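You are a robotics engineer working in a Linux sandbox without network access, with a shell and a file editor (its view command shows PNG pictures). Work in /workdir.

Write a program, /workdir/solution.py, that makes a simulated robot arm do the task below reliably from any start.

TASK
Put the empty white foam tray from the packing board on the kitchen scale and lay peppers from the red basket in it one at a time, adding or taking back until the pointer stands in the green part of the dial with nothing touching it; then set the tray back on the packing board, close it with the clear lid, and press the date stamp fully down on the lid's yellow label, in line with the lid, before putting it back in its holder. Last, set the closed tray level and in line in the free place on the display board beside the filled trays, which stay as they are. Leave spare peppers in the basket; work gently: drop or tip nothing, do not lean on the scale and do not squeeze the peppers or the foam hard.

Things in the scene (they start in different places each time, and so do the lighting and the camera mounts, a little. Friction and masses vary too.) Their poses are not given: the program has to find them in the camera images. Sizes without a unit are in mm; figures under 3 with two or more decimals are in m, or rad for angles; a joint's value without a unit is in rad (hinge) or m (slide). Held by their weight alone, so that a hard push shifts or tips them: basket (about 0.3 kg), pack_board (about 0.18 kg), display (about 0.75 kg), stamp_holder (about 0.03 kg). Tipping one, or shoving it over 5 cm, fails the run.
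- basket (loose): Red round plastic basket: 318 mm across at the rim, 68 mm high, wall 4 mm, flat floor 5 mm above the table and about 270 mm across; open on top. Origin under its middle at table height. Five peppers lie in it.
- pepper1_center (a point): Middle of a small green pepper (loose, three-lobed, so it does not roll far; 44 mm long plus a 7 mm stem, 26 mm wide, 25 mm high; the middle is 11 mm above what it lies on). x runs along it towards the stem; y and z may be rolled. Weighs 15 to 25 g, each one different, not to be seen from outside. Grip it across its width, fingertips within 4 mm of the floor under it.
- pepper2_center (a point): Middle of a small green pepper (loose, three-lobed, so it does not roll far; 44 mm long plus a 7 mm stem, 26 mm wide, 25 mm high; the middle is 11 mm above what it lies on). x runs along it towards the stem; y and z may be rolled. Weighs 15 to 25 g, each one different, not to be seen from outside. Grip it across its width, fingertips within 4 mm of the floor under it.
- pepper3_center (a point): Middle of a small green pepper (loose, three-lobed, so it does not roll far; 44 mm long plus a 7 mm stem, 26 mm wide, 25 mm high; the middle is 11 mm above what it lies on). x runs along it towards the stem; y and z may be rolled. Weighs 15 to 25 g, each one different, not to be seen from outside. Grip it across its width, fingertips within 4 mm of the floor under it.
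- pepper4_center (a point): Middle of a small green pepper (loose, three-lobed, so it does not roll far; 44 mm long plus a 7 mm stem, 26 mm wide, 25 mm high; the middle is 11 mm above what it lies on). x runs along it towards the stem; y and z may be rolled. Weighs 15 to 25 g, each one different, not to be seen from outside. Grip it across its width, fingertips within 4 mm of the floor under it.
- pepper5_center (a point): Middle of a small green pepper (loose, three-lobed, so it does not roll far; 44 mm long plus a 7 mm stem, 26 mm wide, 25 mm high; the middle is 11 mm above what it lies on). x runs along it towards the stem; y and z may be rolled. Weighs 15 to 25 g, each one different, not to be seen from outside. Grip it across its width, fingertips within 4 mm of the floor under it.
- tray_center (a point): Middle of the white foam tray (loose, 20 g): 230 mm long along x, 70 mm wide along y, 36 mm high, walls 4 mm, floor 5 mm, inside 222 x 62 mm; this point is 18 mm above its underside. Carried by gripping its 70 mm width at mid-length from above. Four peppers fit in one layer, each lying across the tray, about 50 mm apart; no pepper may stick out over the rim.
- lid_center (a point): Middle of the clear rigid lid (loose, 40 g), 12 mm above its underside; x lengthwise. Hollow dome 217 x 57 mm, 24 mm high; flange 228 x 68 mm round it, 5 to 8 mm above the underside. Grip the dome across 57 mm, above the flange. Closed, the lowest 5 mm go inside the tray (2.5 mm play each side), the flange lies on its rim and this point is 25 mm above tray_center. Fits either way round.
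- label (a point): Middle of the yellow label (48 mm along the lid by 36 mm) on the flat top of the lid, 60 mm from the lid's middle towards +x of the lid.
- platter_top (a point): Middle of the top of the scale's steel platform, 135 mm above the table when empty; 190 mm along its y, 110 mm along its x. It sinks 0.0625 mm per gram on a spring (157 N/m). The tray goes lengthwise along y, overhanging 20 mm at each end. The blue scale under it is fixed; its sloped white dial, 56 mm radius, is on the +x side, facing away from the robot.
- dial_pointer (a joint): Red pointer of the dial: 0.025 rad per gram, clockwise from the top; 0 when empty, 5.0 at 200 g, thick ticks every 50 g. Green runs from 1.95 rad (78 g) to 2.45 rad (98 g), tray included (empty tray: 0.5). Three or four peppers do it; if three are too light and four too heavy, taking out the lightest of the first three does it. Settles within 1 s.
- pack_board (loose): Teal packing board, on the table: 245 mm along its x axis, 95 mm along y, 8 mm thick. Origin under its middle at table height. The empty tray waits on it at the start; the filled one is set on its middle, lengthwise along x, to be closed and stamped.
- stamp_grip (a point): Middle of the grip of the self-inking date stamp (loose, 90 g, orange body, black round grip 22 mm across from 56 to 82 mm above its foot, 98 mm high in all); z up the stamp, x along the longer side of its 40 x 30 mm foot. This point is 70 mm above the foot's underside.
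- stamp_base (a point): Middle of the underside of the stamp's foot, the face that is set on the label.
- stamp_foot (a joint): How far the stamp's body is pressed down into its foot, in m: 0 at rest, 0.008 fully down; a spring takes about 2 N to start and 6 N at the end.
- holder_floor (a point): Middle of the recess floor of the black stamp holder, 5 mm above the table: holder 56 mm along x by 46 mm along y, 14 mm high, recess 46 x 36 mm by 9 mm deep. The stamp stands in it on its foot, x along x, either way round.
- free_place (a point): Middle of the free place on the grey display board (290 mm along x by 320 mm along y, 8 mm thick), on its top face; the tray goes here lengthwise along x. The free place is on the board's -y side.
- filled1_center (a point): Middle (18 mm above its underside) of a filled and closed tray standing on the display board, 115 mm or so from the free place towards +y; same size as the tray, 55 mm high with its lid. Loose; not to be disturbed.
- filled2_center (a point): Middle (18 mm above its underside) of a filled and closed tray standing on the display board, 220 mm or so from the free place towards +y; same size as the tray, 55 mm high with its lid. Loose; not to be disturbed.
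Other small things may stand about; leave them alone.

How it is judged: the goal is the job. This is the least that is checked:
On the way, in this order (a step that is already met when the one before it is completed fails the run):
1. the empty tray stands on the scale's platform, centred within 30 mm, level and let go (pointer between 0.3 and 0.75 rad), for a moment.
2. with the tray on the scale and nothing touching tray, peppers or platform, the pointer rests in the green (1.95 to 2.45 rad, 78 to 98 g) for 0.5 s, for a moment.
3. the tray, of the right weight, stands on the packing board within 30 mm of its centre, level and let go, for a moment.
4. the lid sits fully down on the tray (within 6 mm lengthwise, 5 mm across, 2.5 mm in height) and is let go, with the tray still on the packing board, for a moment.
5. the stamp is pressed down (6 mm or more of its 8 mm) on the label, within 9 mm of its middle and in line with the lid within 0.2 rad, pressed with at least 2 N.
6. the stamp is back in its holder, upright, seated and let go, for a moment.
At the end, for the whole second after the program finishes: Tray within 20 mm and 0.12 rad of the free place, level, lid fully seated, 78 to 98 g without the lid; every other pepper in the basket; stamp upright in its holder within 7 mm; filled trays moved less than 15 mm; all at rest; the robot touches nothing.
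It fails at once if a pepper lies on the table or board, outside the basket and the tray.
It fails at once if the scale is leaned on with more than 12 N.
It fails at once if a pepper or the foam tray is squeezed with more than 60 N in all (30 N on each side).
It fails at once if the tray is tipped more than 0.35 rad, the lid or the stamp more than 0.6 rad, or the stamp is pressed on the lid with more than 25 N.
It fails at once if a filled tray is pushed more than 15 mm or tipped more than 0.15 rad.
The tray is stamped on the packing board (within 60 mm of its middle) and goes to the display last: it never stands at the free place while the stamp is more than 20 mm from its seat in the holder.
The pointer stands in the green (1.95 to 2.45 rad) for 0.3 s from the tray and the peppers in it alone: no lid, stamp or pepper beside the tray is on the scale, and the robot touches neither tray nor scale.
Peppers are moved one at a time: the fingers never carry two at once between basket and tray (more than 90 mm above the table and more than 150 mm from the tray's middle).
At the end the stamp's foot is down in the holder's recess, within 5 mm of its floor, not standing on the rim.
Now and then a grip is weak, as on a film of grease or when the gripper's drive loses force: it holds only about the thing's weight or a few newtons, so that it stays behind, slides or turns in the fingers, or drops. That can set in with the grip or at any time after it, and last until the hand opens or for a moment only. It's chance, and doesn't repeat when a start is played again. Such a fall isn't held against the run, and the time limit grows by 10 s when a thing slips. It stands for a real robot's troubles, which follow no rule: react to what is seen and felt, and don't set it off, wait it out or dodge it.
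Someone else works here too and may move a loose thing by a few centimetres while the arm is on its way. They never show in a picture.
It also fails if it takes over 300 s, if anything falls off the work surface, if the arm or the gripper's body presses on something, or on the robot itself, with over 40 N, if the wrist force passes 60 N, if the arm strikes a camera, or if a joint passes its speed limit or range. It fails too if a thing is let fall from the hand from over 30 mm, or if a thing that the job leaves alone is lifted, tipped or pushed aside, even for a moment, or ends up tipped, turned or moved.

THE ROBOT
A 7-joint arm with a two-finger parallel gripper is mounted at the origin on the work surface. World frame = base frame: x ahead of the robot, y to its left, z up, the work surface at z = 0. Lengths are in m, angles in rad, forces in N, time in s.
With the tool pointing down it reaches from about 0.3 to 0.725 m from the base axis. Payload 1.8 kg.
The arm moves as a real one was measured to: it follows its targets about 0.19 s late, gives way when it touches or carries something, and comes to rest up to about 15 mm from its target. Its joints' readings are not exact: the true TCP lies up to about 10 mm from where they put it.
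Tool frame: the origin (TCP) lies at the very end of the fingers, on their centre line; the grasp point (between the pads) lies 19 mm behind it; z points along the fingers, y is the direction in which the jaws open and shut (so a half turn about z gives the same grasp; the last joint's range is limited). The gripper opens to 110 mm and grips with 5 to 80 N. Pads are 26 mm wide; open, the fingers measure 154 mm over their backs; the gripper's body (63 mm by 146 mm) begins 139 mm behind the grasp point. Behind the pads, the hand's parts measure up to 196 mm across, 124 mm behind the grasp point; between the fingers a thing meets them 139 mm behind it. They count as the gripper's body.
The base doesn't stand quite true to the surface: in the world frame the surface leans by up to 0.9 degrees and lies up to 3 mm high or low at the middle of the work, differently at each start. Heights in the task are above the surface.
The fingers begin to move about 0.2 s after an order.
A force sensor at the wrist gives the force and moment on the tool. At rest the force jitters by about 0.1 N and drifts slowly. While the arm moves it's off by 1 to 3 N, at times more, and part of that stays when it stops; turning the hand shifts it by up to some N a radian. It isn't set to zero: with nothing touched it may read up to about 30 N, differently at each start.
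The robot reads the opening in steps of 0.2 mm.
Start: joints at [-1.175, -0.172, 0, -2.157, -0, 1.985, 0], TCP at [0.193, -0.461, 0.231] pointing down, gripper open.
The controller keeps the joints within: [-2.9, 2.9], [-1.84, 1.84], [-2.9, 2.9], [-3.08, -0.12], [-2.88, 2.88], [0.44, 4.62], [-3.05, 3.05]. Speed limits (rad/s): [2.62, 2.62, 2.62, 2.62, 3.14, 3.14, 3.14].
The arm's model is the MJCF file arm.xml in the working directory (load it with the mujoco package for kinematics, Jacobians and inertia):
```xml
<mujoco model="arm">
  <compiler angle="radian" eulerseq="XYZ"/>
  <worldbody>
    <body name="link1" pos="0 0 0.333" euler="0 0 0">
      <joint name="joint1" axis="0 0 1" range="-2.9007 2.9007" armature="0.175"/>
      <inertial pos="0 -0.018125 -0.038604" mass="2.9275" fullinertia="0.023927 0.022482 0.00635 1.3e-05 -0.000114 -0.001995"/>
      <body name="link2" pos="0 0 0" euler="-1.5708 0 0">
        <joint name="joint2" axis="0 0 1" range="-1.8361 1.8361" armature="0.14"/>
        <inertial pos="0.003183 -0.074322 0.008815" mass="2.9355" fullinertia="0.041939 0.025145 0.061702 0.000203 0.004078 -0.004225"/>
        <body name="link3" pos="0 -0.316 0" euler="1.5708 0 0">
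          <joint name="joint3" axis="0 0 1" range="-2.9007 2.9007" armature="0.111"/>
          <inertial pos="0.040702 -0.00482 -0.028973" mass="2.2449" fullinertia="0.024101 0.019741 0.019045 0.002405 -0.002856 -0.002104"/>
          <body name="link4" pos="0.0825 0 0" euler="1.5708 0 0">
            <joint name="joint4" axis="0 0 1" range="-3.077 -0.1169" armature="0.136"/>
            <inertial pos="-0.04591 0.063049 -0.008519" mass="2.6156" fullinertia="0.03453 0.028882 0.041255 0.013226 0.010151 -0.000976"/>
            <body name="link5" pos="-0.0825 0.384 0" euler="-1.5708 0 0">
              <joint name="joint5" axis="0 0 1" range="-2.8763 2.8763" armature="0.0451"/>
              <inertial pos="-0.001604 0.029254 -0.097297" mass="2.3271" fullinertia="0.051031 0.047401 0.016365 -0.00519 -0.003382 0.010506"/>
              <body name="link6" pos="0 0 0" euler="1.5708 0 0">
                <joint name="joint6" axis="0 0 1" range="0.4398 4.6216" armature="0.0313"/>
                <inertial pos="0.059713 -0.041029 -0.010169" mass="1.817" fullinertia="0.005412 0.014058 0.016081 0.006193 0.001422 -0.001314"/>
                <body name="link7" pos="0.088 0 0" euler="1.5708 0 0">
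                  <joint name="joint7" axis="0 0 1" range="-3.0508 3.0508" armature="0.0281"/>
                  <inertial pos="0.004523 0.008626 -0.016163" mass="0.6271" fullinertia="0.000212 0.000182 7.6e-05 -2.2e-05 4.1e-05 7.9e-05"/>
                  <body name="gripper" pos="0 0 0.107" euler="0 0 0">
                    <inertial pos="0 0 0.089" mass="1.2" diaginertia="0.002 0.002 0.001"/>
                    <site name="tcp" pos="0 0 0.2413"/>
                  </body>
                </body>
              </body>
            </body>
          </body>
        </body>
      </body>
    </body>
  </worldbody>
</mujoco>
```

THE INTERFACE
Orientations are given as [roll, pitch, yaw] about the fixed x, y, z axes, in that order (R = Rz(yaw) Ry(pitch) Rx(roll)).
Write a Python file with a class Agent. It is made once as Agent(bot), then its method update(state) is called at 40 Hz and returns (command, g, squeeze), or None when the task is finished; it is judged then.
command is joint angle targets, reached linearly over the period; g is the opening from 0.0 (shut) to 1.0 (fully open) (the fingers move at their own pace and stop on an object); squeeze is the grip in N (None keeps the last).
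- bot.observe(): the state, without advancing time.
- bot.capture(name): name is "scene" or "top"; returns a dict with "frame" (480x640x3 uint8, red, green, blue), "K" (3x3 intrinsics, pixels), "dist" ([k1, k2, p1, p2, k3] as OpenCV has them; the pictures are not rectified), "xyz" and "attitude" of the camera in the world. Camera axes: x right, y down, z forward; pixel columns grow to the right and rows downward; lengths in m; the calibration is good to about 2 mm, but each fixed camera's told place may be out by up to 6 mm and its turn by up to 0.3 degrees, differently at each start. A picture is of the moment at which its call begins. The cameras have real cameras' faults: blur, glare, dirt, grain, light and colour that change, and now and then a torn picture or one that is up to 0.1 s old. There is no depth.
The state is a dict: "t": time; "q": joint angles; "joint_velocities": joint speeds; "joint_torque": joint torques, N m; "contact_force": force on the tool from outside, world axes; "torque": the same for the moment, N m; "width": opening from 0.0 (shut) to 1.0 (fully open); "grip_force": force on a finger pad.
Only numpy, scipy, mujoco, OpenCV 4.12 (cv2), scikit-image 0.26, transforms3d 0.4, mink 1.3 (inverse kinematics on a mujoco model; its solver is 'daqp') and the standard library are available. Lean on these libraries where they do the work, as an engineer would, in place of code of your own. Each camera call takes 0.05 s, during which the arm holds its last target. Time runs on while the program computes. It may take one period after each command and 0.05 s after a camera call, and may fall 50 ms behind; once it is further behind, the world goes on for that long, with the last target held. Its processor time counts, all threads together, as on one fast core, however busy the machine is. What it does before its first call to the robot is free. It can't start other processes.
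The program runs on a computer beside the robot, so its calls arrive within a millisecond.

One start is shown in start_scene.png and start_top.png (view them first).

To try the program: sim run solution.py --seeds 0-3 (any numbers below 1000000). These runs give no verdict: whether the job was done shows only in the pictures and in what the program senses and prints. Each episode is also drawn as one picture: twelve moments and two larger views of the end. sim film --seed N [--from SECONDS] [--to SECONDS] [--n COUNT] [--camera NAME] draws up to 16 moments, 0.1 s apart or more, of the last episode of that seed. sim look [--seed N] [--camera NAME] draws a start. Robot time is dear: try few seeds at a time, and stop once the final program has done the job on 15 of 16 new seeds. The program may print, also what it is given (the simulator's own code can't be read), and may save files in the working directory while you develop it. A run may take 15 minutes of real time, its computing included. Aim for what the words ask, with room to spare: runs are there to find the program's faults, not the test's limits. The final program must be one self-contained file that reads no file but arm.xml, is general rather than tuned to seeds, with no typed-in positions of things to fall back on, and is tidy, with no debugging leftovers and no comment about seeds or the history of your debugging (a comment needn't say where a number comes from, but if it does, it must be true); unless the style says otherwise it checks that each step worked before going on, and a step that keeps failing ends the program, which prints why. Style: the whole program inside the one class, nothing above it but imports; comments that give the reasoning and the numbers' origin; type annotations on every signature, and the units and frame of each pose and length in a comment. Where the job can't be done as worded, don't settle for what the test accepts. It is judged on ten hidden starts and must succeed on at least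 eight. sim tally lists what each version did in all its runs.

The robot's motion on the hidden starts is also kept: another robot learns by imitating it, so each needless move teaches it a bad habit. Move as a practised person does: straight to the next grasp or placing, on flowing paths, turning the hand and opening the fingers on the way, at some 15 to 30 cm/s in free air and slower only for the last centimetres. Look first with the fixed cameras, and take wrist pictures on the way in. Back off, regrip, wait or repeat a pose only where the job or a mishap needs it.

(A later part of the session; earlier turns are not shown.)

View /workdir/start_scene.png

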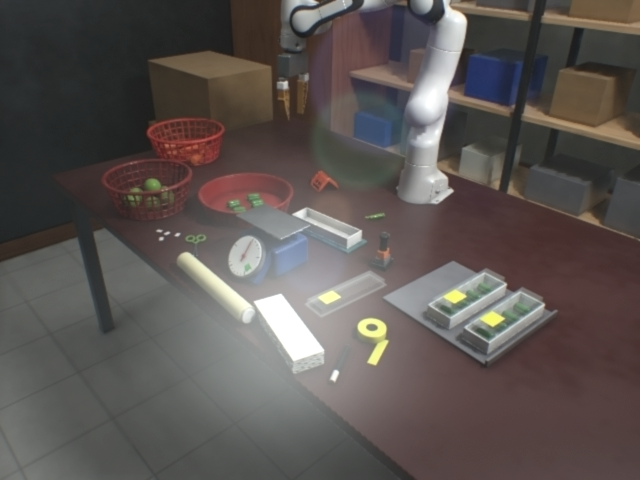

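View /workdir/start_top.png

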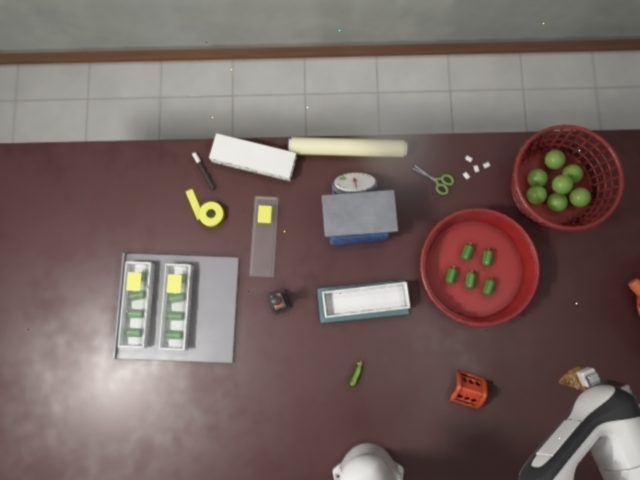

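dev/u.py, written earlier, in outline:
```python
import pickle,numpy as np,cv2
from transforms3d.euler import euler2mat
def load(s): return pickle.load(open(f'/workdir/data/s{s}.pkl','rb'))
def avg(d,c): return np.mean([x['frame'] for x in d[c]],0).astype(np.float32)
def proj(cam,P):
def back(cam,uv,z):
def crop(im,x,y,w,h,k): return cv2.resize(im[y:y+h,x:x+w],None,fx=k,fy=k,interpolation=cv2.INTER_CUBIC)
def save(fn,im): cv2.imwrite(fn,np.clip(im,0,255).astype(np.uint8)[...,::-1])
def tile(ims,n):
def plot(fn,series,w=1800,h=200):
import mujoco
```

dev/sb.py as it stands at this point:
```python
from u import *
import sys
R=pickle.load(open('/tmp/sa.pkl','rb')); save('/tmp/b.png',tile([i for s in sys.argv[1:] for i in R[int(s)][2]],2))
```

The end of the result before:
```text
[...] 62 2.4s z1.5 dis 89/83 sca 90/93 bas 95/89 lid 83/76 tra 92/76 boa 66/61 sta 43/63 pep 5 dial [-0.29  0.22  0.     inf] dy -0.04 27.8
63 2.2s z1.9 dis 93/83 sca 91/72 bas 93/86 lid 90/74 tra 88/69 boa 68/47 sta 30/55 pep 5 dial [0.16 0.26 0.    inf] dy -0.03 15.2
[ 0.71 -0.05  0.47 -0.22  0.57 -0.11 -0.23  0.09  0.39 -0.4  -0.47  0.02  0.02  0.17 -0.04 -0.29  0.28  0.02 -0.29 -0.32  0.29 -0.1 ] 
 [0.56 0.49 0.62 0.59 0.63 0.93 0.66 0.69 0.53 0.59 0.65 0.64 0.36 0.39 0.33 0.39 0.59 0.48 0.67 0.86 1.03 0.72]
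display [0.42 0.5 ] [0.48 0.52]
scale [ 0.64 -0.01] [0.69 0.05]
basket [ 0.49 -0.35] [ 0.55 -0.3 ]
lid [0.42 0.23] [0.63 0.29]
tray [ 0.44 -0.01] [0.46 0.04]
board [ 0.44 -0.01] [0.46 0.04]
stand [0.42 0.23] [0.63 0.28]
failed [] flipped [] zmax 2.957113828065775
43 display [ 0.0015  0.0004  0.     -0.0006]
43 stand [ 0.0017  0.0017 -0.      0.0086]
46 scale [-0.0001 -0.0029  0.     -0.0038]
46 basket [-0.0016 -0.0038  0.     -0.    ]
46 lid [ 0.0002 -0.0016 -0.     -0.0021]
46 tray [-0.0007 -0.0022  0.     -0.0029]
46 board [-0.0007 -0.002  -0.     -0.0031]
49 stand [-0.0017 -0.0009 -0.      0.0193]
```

```bash
cd /workdir && export OMP_NUM_THREADS=1 && python -c "
import pickle
for f in('/tmp/sa0.pkl','/tmp/sa.pkl'): print(pickle.load(open(f,'rb'))[46][1])"; md5sum solution.py; awk 'length>120' solution.py; sim run solution.py --seeds 500-507 | cut -c1-240 | grep -v drawn
```

```text
1.9s z2.3 dis 93/88 sca 91/72 bas 86/55 lid 90/81 tra 89/74 boa 57/36 sta 36/60 pep 5 dial [-0.15  0.29  0.31  0.21] dy 0.01 22.1
2.4s z1.4 dis 93/88 sca 91/81 bas 86/47 lid 90/81 tra 90/77 boa 58/36 sta 36/63 pep 5 dial [-0.2   0.29  0.28  0.21] dy 0.01 20.4
1298f3e5bf5c46d6c29c28ce44d21e4e  solution.py
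seed 500: ran (65.74 s, 2.02 s of it while the program computed)
  peaks (forces smoothed over 0.04 s; joint_speed as a share of its limit): {'wrist_N': 10.06, 'joint_speed': 0.6}; upsets: ['lid was moved 22 mm at 41.5 s']
  printed:
    11.3 s, fill_tray: the grip on the pepper went weak.
    Done: 4 peppers, 95.0 g with the tray.
seed 501: ran (67.4 s, 2.1 s of it while the program computed)
  peaks (forces smoothed over 0.04 s; joint_speed as a share of its limit): {'wrist_N': 10.47, 'joint_speed': 0.59}
  printed:
    Done: 4 peppers, 95.1 g with the tray.
seed 502: ran (66.78 s, 2.25 s of it while the program computed)
  peaks (forces smoothed over 0.04 s; joint_speed as a share of its limit): {'wrist_N': 9.41, 'joint_speed': 0.65}; upsets: ['lid was moved 20 mm at 4.8 s']
  printed:
    39.5 s, close_tray: the lid has slipped in the fingers.
    Done: 3 peppers, 90.1 g with the tray.
seed 503: ran (57.2 s, 2.08 s of it while the program computed)
  peaks (forces smoothed over 0.04 s; joint_speed as a share of its limit): {'wrist_N': 10.04, 'joint_speed': 0.55}
  printed:
    Done: 3 peppers, 79.2 g with the tray.
seed 504: ran (69.5 s, 1.7 s of it while the program computed)
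  peaks (forces smoothed over 0.04 s; joint_speed as a share of its limit): {'wrist_N': 10.36, 'joint_speed': 0.65}
  printed:
    Done: 3 peppers, 82.2 g with the tray.
seed 505: ran (68.8 s, 1.9 s of it while the program computed)
  peaks (forces smoothed over 0.04 s; joint_speed as a share of its limit): {'wrist_N': 14.36, 'joint_speed': 0.6}
  printed:
    Done: 4 peppers, 93.9 g with the tray.
seed 506: ran (56.07 s, 1.92 s of it while the program computed)
  peaks (forces smoothed over 0.04 s; joint_speed as a share of its limit): {'wrist_N': 9.48, 'joint_speed': 0.64}; upsets: ['lid was moved 34 mm at 26.7 s']
  printed:
    Done: 3 peppers, 82.1 g with the tray.
seed 507: ran (56.71 s, 1.91 s of it while the program computed)
  peaks (forces smoothed over 0.04 s; joint_speed as a share of its limit): {'wrist_N': 9.85, 'joint_speed': 0.64}
  printed:
    Done: 3 peppers, 87.4 g with the tray.
8 run
```

```bash
cd /workdir && export OMP_NUM_THREADS=1 && sim run solution.py --seeds 508-515 | cut -c1-240 | grep -v drawn; cd dev; python - <<'E'
from u import *
import glob
for k,S in enumerate((range(500,508),range(508,516))):
    I=[]
    for s in S:
        im=cv2.imread(glob.glob(f'/workdir/pics/film_*_{s}.png')[0])[...,::-1]
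        x=cv2.resize(np.hstack([im[850:1040,80:530],im[860:1050,900:1170]]),None,fx=1.35,fy=1.35,interpolation=cv2.INTER_CUBIC); cv2.putText(x,str(s),(4,18),0,.6,(255,255,0),2); I.append(x)
    save(f'/tmp/e{k}.png',tile(I,2))
E
```

View /tmp/e0.png

View /tmp/e1.png

```text
seed 508: ran (59.06 s, 1.91 s of it while the program computed)
  peaks (forces smoothed over 0.04 s; joint_speed as a share of its limit): {'wrist_N': 13.89, 'joint_speed': 0.64}; upsets: ['lid was moved 34 mm at 34.8 s']
  printed:
    17.0 s, fill_tray: the grip on the pepper went weak.
    Done: 3 peppers, 84.9 g with the tray.
seed 509: ran (56.17 s, 1.77 s of it while the program computed)
  peaks (forces smoothed over 0.04 s; joint_speed as a share of its limit): {'wrist_N': 9.64, 'joint_speed': 0.64}
  printed:
    Done: 3 peppers, 88.3 g with the tray.
seed 510: ran (59.35 s, 1.7 s of it while the program computed)
  peaks (forces smoothed over 0.04 s; joint_speed as a share of its limit): {'wrist_N': 10.59, 'joint_speed': 0.65}
  printed:
    5.5 s, put_tray_on_scale: the grip on the tray went weak.
    Done: 3 peppers, 80.7 g with the tray.
seed 511: ran (55.88 s, 1.78 s of it while the program computed)
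  peaks (forces smoothed over 0.04 s; joint_speed as a share of its limit): {'wrist_N': 10.52, 'joint_speed': 0.56}
  printed:
    Done: 3 peppers, 89.2 g with the tray.
seed 512: ran (55.45 s, 1.57 s of it while the program computed)
  peaks (forces smoothed over 0.04 s; joint_speed as a share of its limit): {'wrist_N': 13.31, 'joint_speed': 0.64}
  printed:
    Done: 3 peppers, 86.9 g with the tray.
seed 513: ran (58.06 s, 1.81 s of it while the program computed)
  peaks (forces smoothed over 0.04 s; joint_speed as a share of its limit): {'wrist_N': 9.95, 'joint_speed': 0.63}; upsets: ['lid was moved 31 mm at 34.4 s']
  printed:
    Done: 3 peppers, 89.8 g with the tray.
seed 514: ran (58.51 s, 2.13 s of it while the program computed)
  peaks (forces smoothed over 0.04 s; joint_speed as a share of its limit): {'wrist_N': 13.53, 'joint_speed': 0.58}
  printed:
    23.3 s, fill_tray: the grip on the pepper went weak.
    Done: 3 peppers, 79.4 g with the tray.
seed 515: ran (59.0 s, 2.25 s of it while the program computed)
  peaks (forces smoothed over 0.04 s; joint_speed as a share of its limit): {'wrist_N': 15.04, 'joint_speed': 0.57}
  printed:
    Done: 3 peppers, 86.2 g with the tray.
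8 run
```

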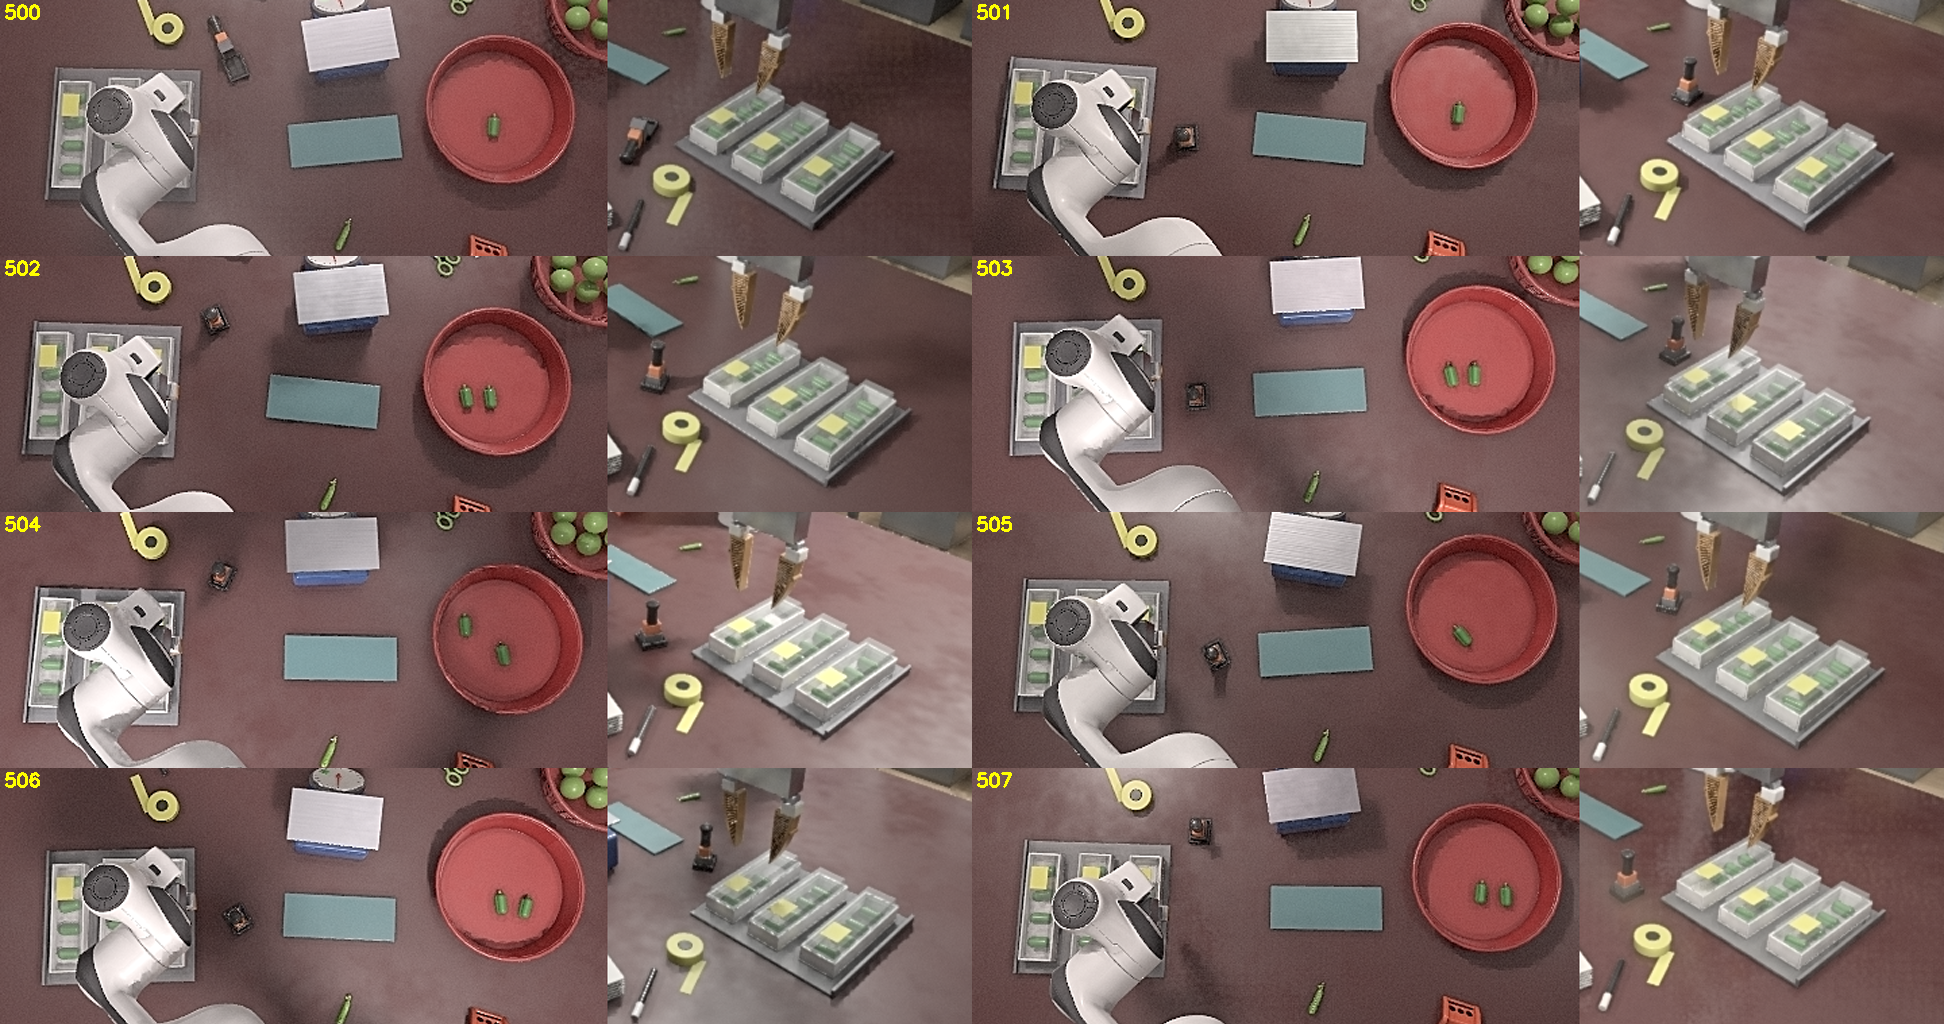

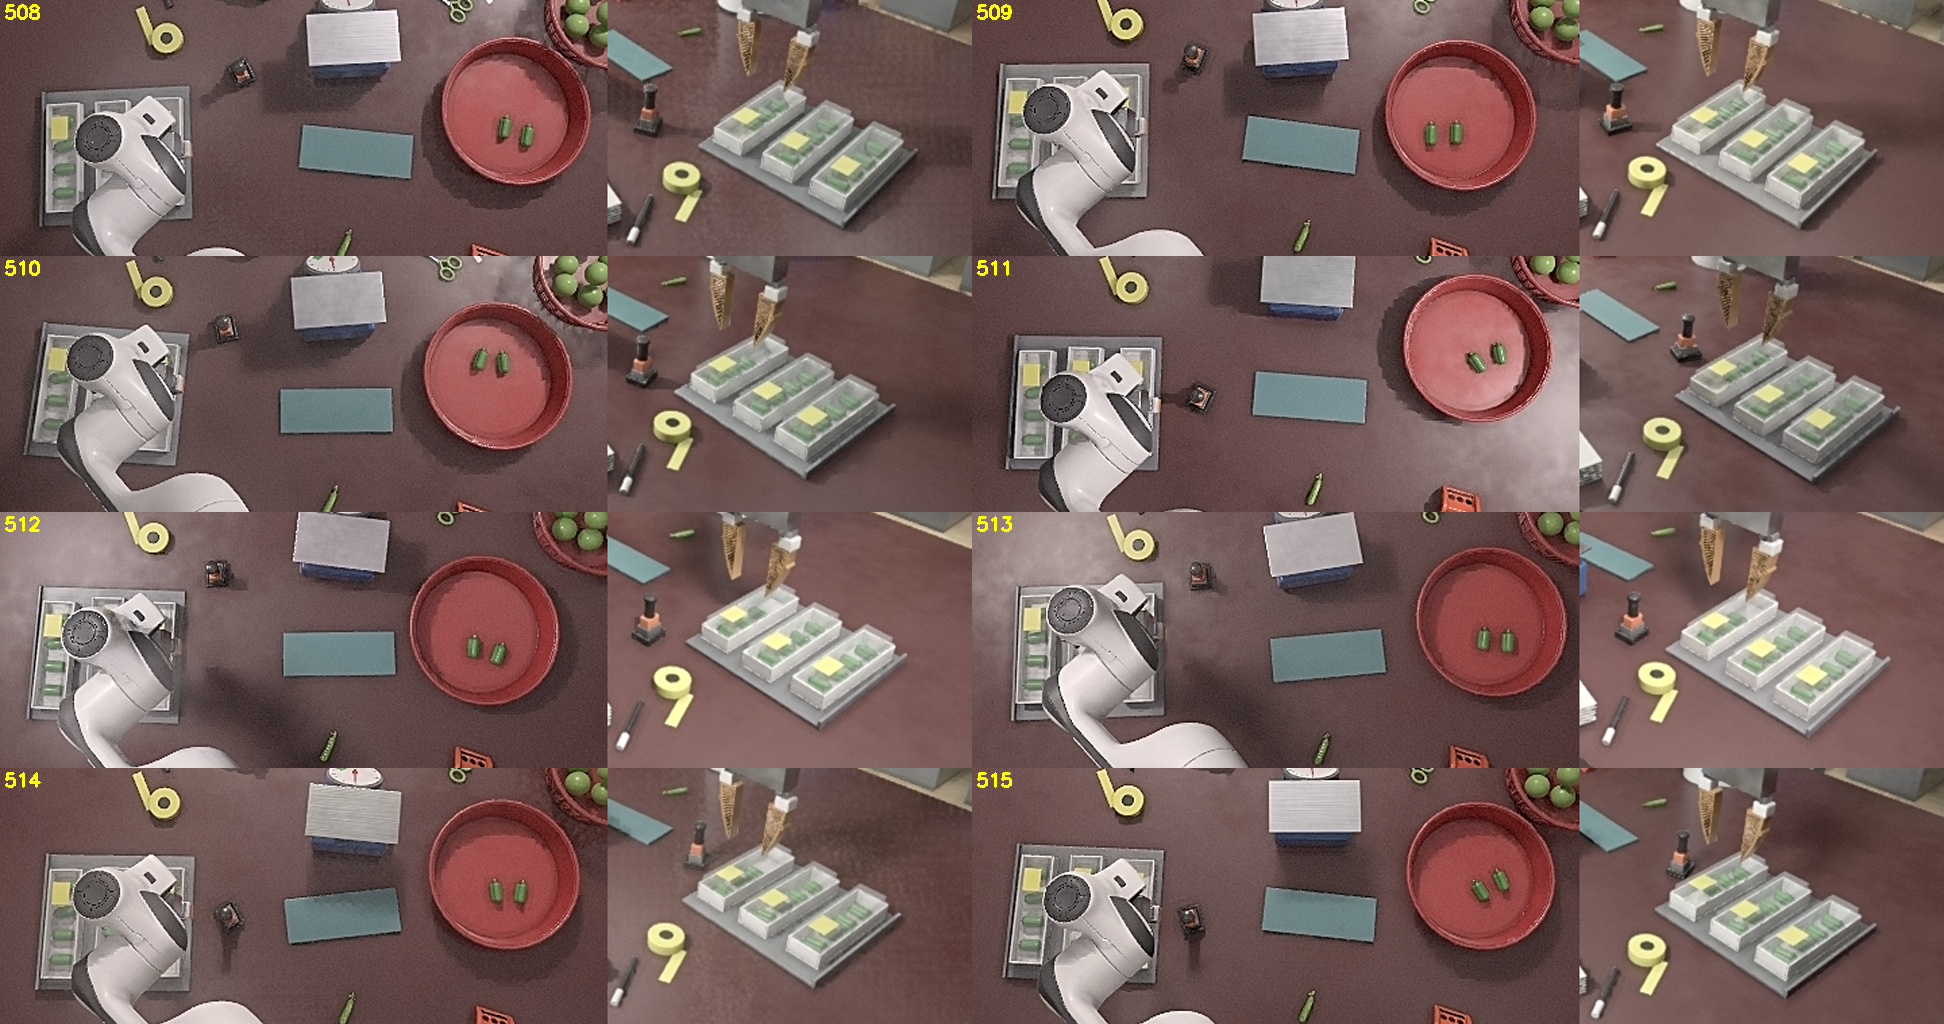

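```bash
cd /workdir && python - <<'E'
import subprocess,cv2,numpy as np,sys
sys.path.insert(0,'dev')
from u import *
I=[]
for t in np.arange(49,59.5,.7):
    o=subprocess.run(f'sim film --seed 500 --from {t:.2f} --to {t+.35:.2f} --n 2',shell=True,capture_output=True,text=True).stdout
    im=cv2.imread(o.split()[-1])[...,::-1]
    for k in(0,1):
        x=np.ascontiguousarray(crop(im,600*k+285,190,95,130,2)); cv2.putText(x,'%.2f'%(t+.35*k),(2,14),0,.5,(255,255,0)); I.append(x)
save('/tmp/b.png',tile(I,10))
E
```

View /tmp/b.png

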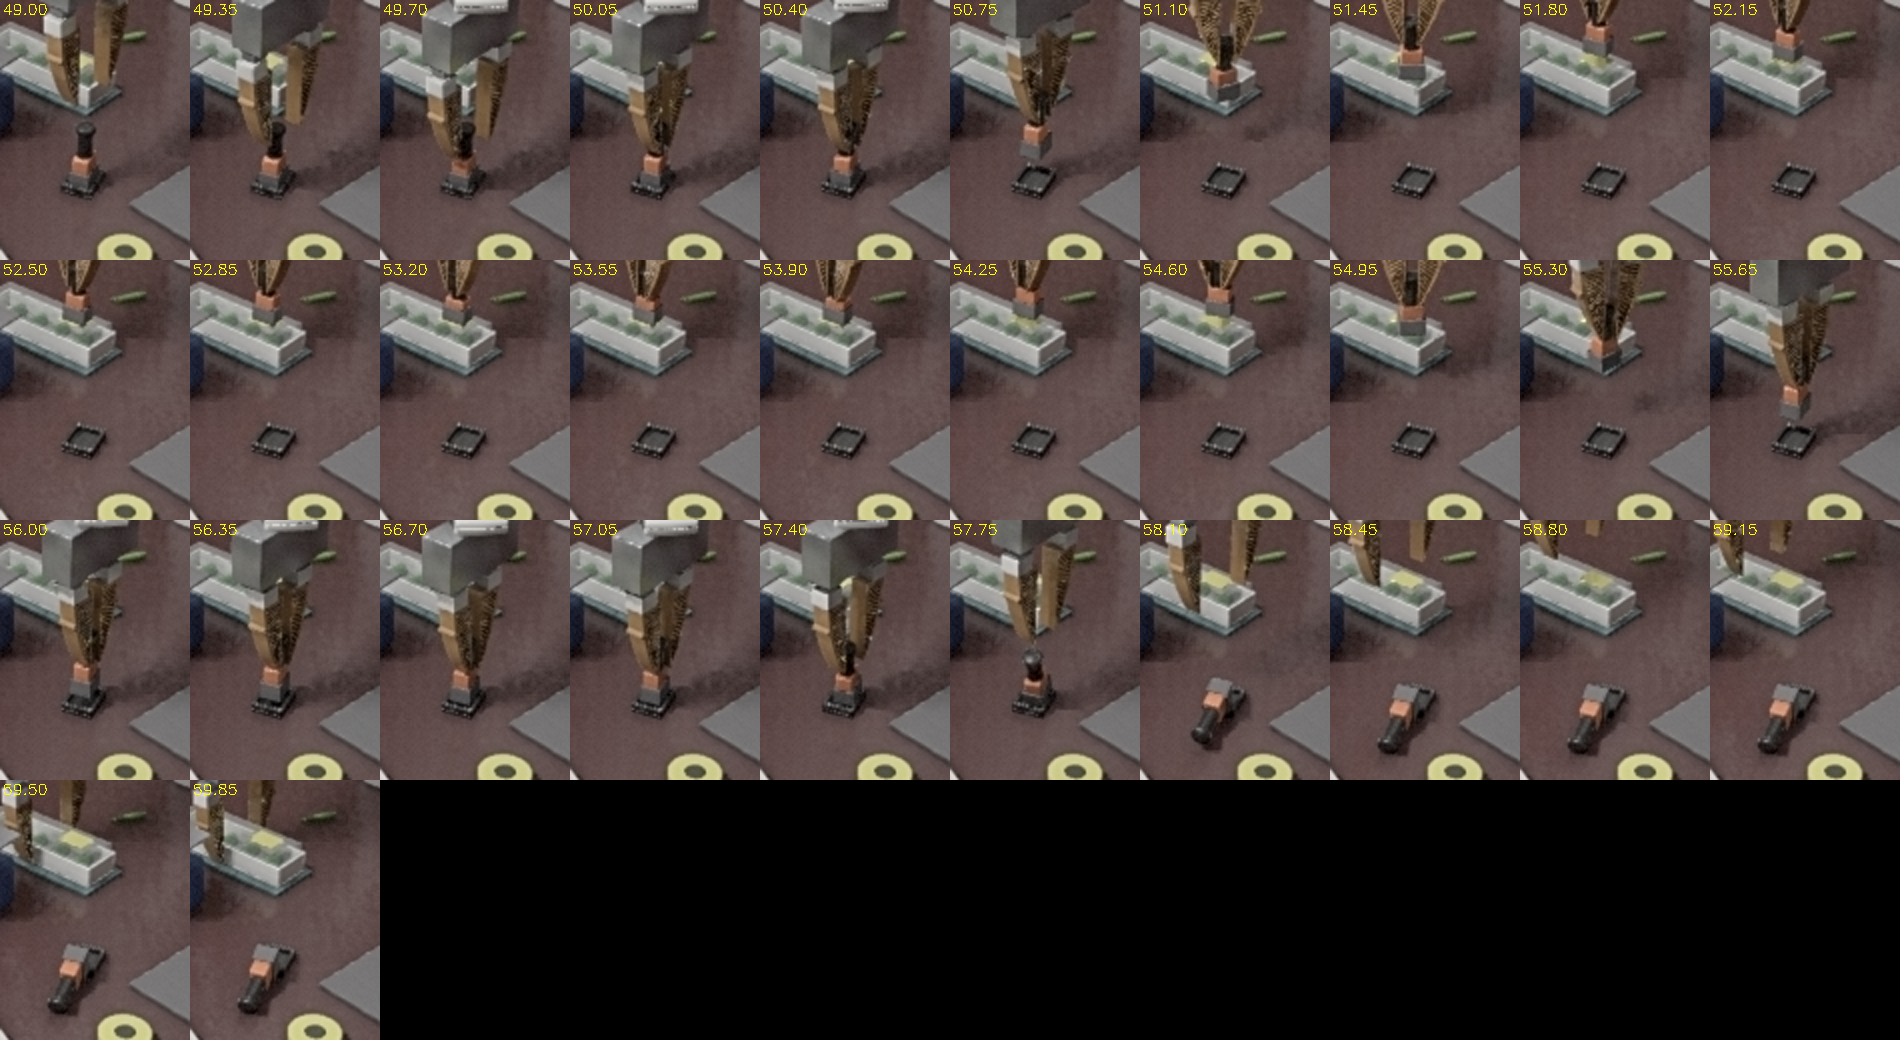

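Call bash:
```json
{"restart": true}
```

```bash
cd /workdir && md5sum solution.py && python -m py_compile solution.py && wc -l solution.py; grep -niE "seed|debug|todo|pickle|imwrite|open\(|print\(" solution.py; grep -nE "^[^ ]" solution.py | tail -3; timeout 40 sim tally | tail -14 | cut -c1-260
```

```text
1298f3e5bf5c46d6c29c28ce44d21e4e  solution.py
2047 solution.py
236:            print(f"Giving up: {mishap}.")
260:                print(f"{self.state['t']:.1f} s, {step.__name__}: {trouble}.")
262:        print(f"Done: {len(self.packed)} peppers, {self.reading:.1f} g with the tray.")
13:from scipy.special import expit
14:from transforms3d.euler import euler2mat
17:class Agent:
versions 1-17: 94 runs
version 18, solution.py: 8 runs, on seeds 100-107; peak wrist force 14 N, highest fall 2 mm, largest shift of a thing to be left alone 0 mm
version 19, dev/logged.py: 1 runs, on seeds 105; peak wrist force 5 N, highest fall 2 mm, largest shift of a thing to be left alone 0 mm
version 20, solution.py: 8 runs, on seeds 200-207; peak wrist force 14 N, highest fall 3 mm, largest shift of a thing to be left alone 0 mm
version 21, dev/logged.py: 2 runs, on seeds 203,207; peak wrist force 15 N, highest fall 2 mm, largest shift of a thing to be left alone 0 mm
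version 22, dev/logged.py: 2 runs, on seeds 203,207; peak wrist force 10 N, highest fall 2 mm, largest shift of a thing to be left alone 0 mm
version 23, dev/logged.py: 1 runs, on seeds 203; peak wrist force 10 N, highest fall 2 mm, largest shift of a thing to be left alone 0 mm
version 24, solution.py: 8 runs, on seeds 300-307; peak wrist force 11 N, highest fall 2 mm, largest shift of a thing to be left alone 0 mm
version 25, dev/logged.py: 1 runs, on seeds 303; peak wrist force 9 N, highest fall 2 mm, largest shift of a thing to be left alone 0 mm
version 26, dev/logged.py: 1 runs, on seeds 301; peak wrist force 1 N, highest fall 0 mm, largest shift of a thing to be left alone 0 mm
version 27, solution.py: 16 runs, on seeds 400-415; peak wrist force 14 N, highest fall 2 mm, largest shift of a thing to be left alone 0 mm
version 28, dev/logged.py: 2 runs, on seeds 406-407; peak wrist force 14 N, highest fall 4 mm, largest shift of a thing to be left alone 0 mm
version 29, solution.py as it stands: 16 runs, on seeds 500-515; peak wrist force 15 N, highest fall 8 mm, largest shift of a thing to be left alone 0 mm
```

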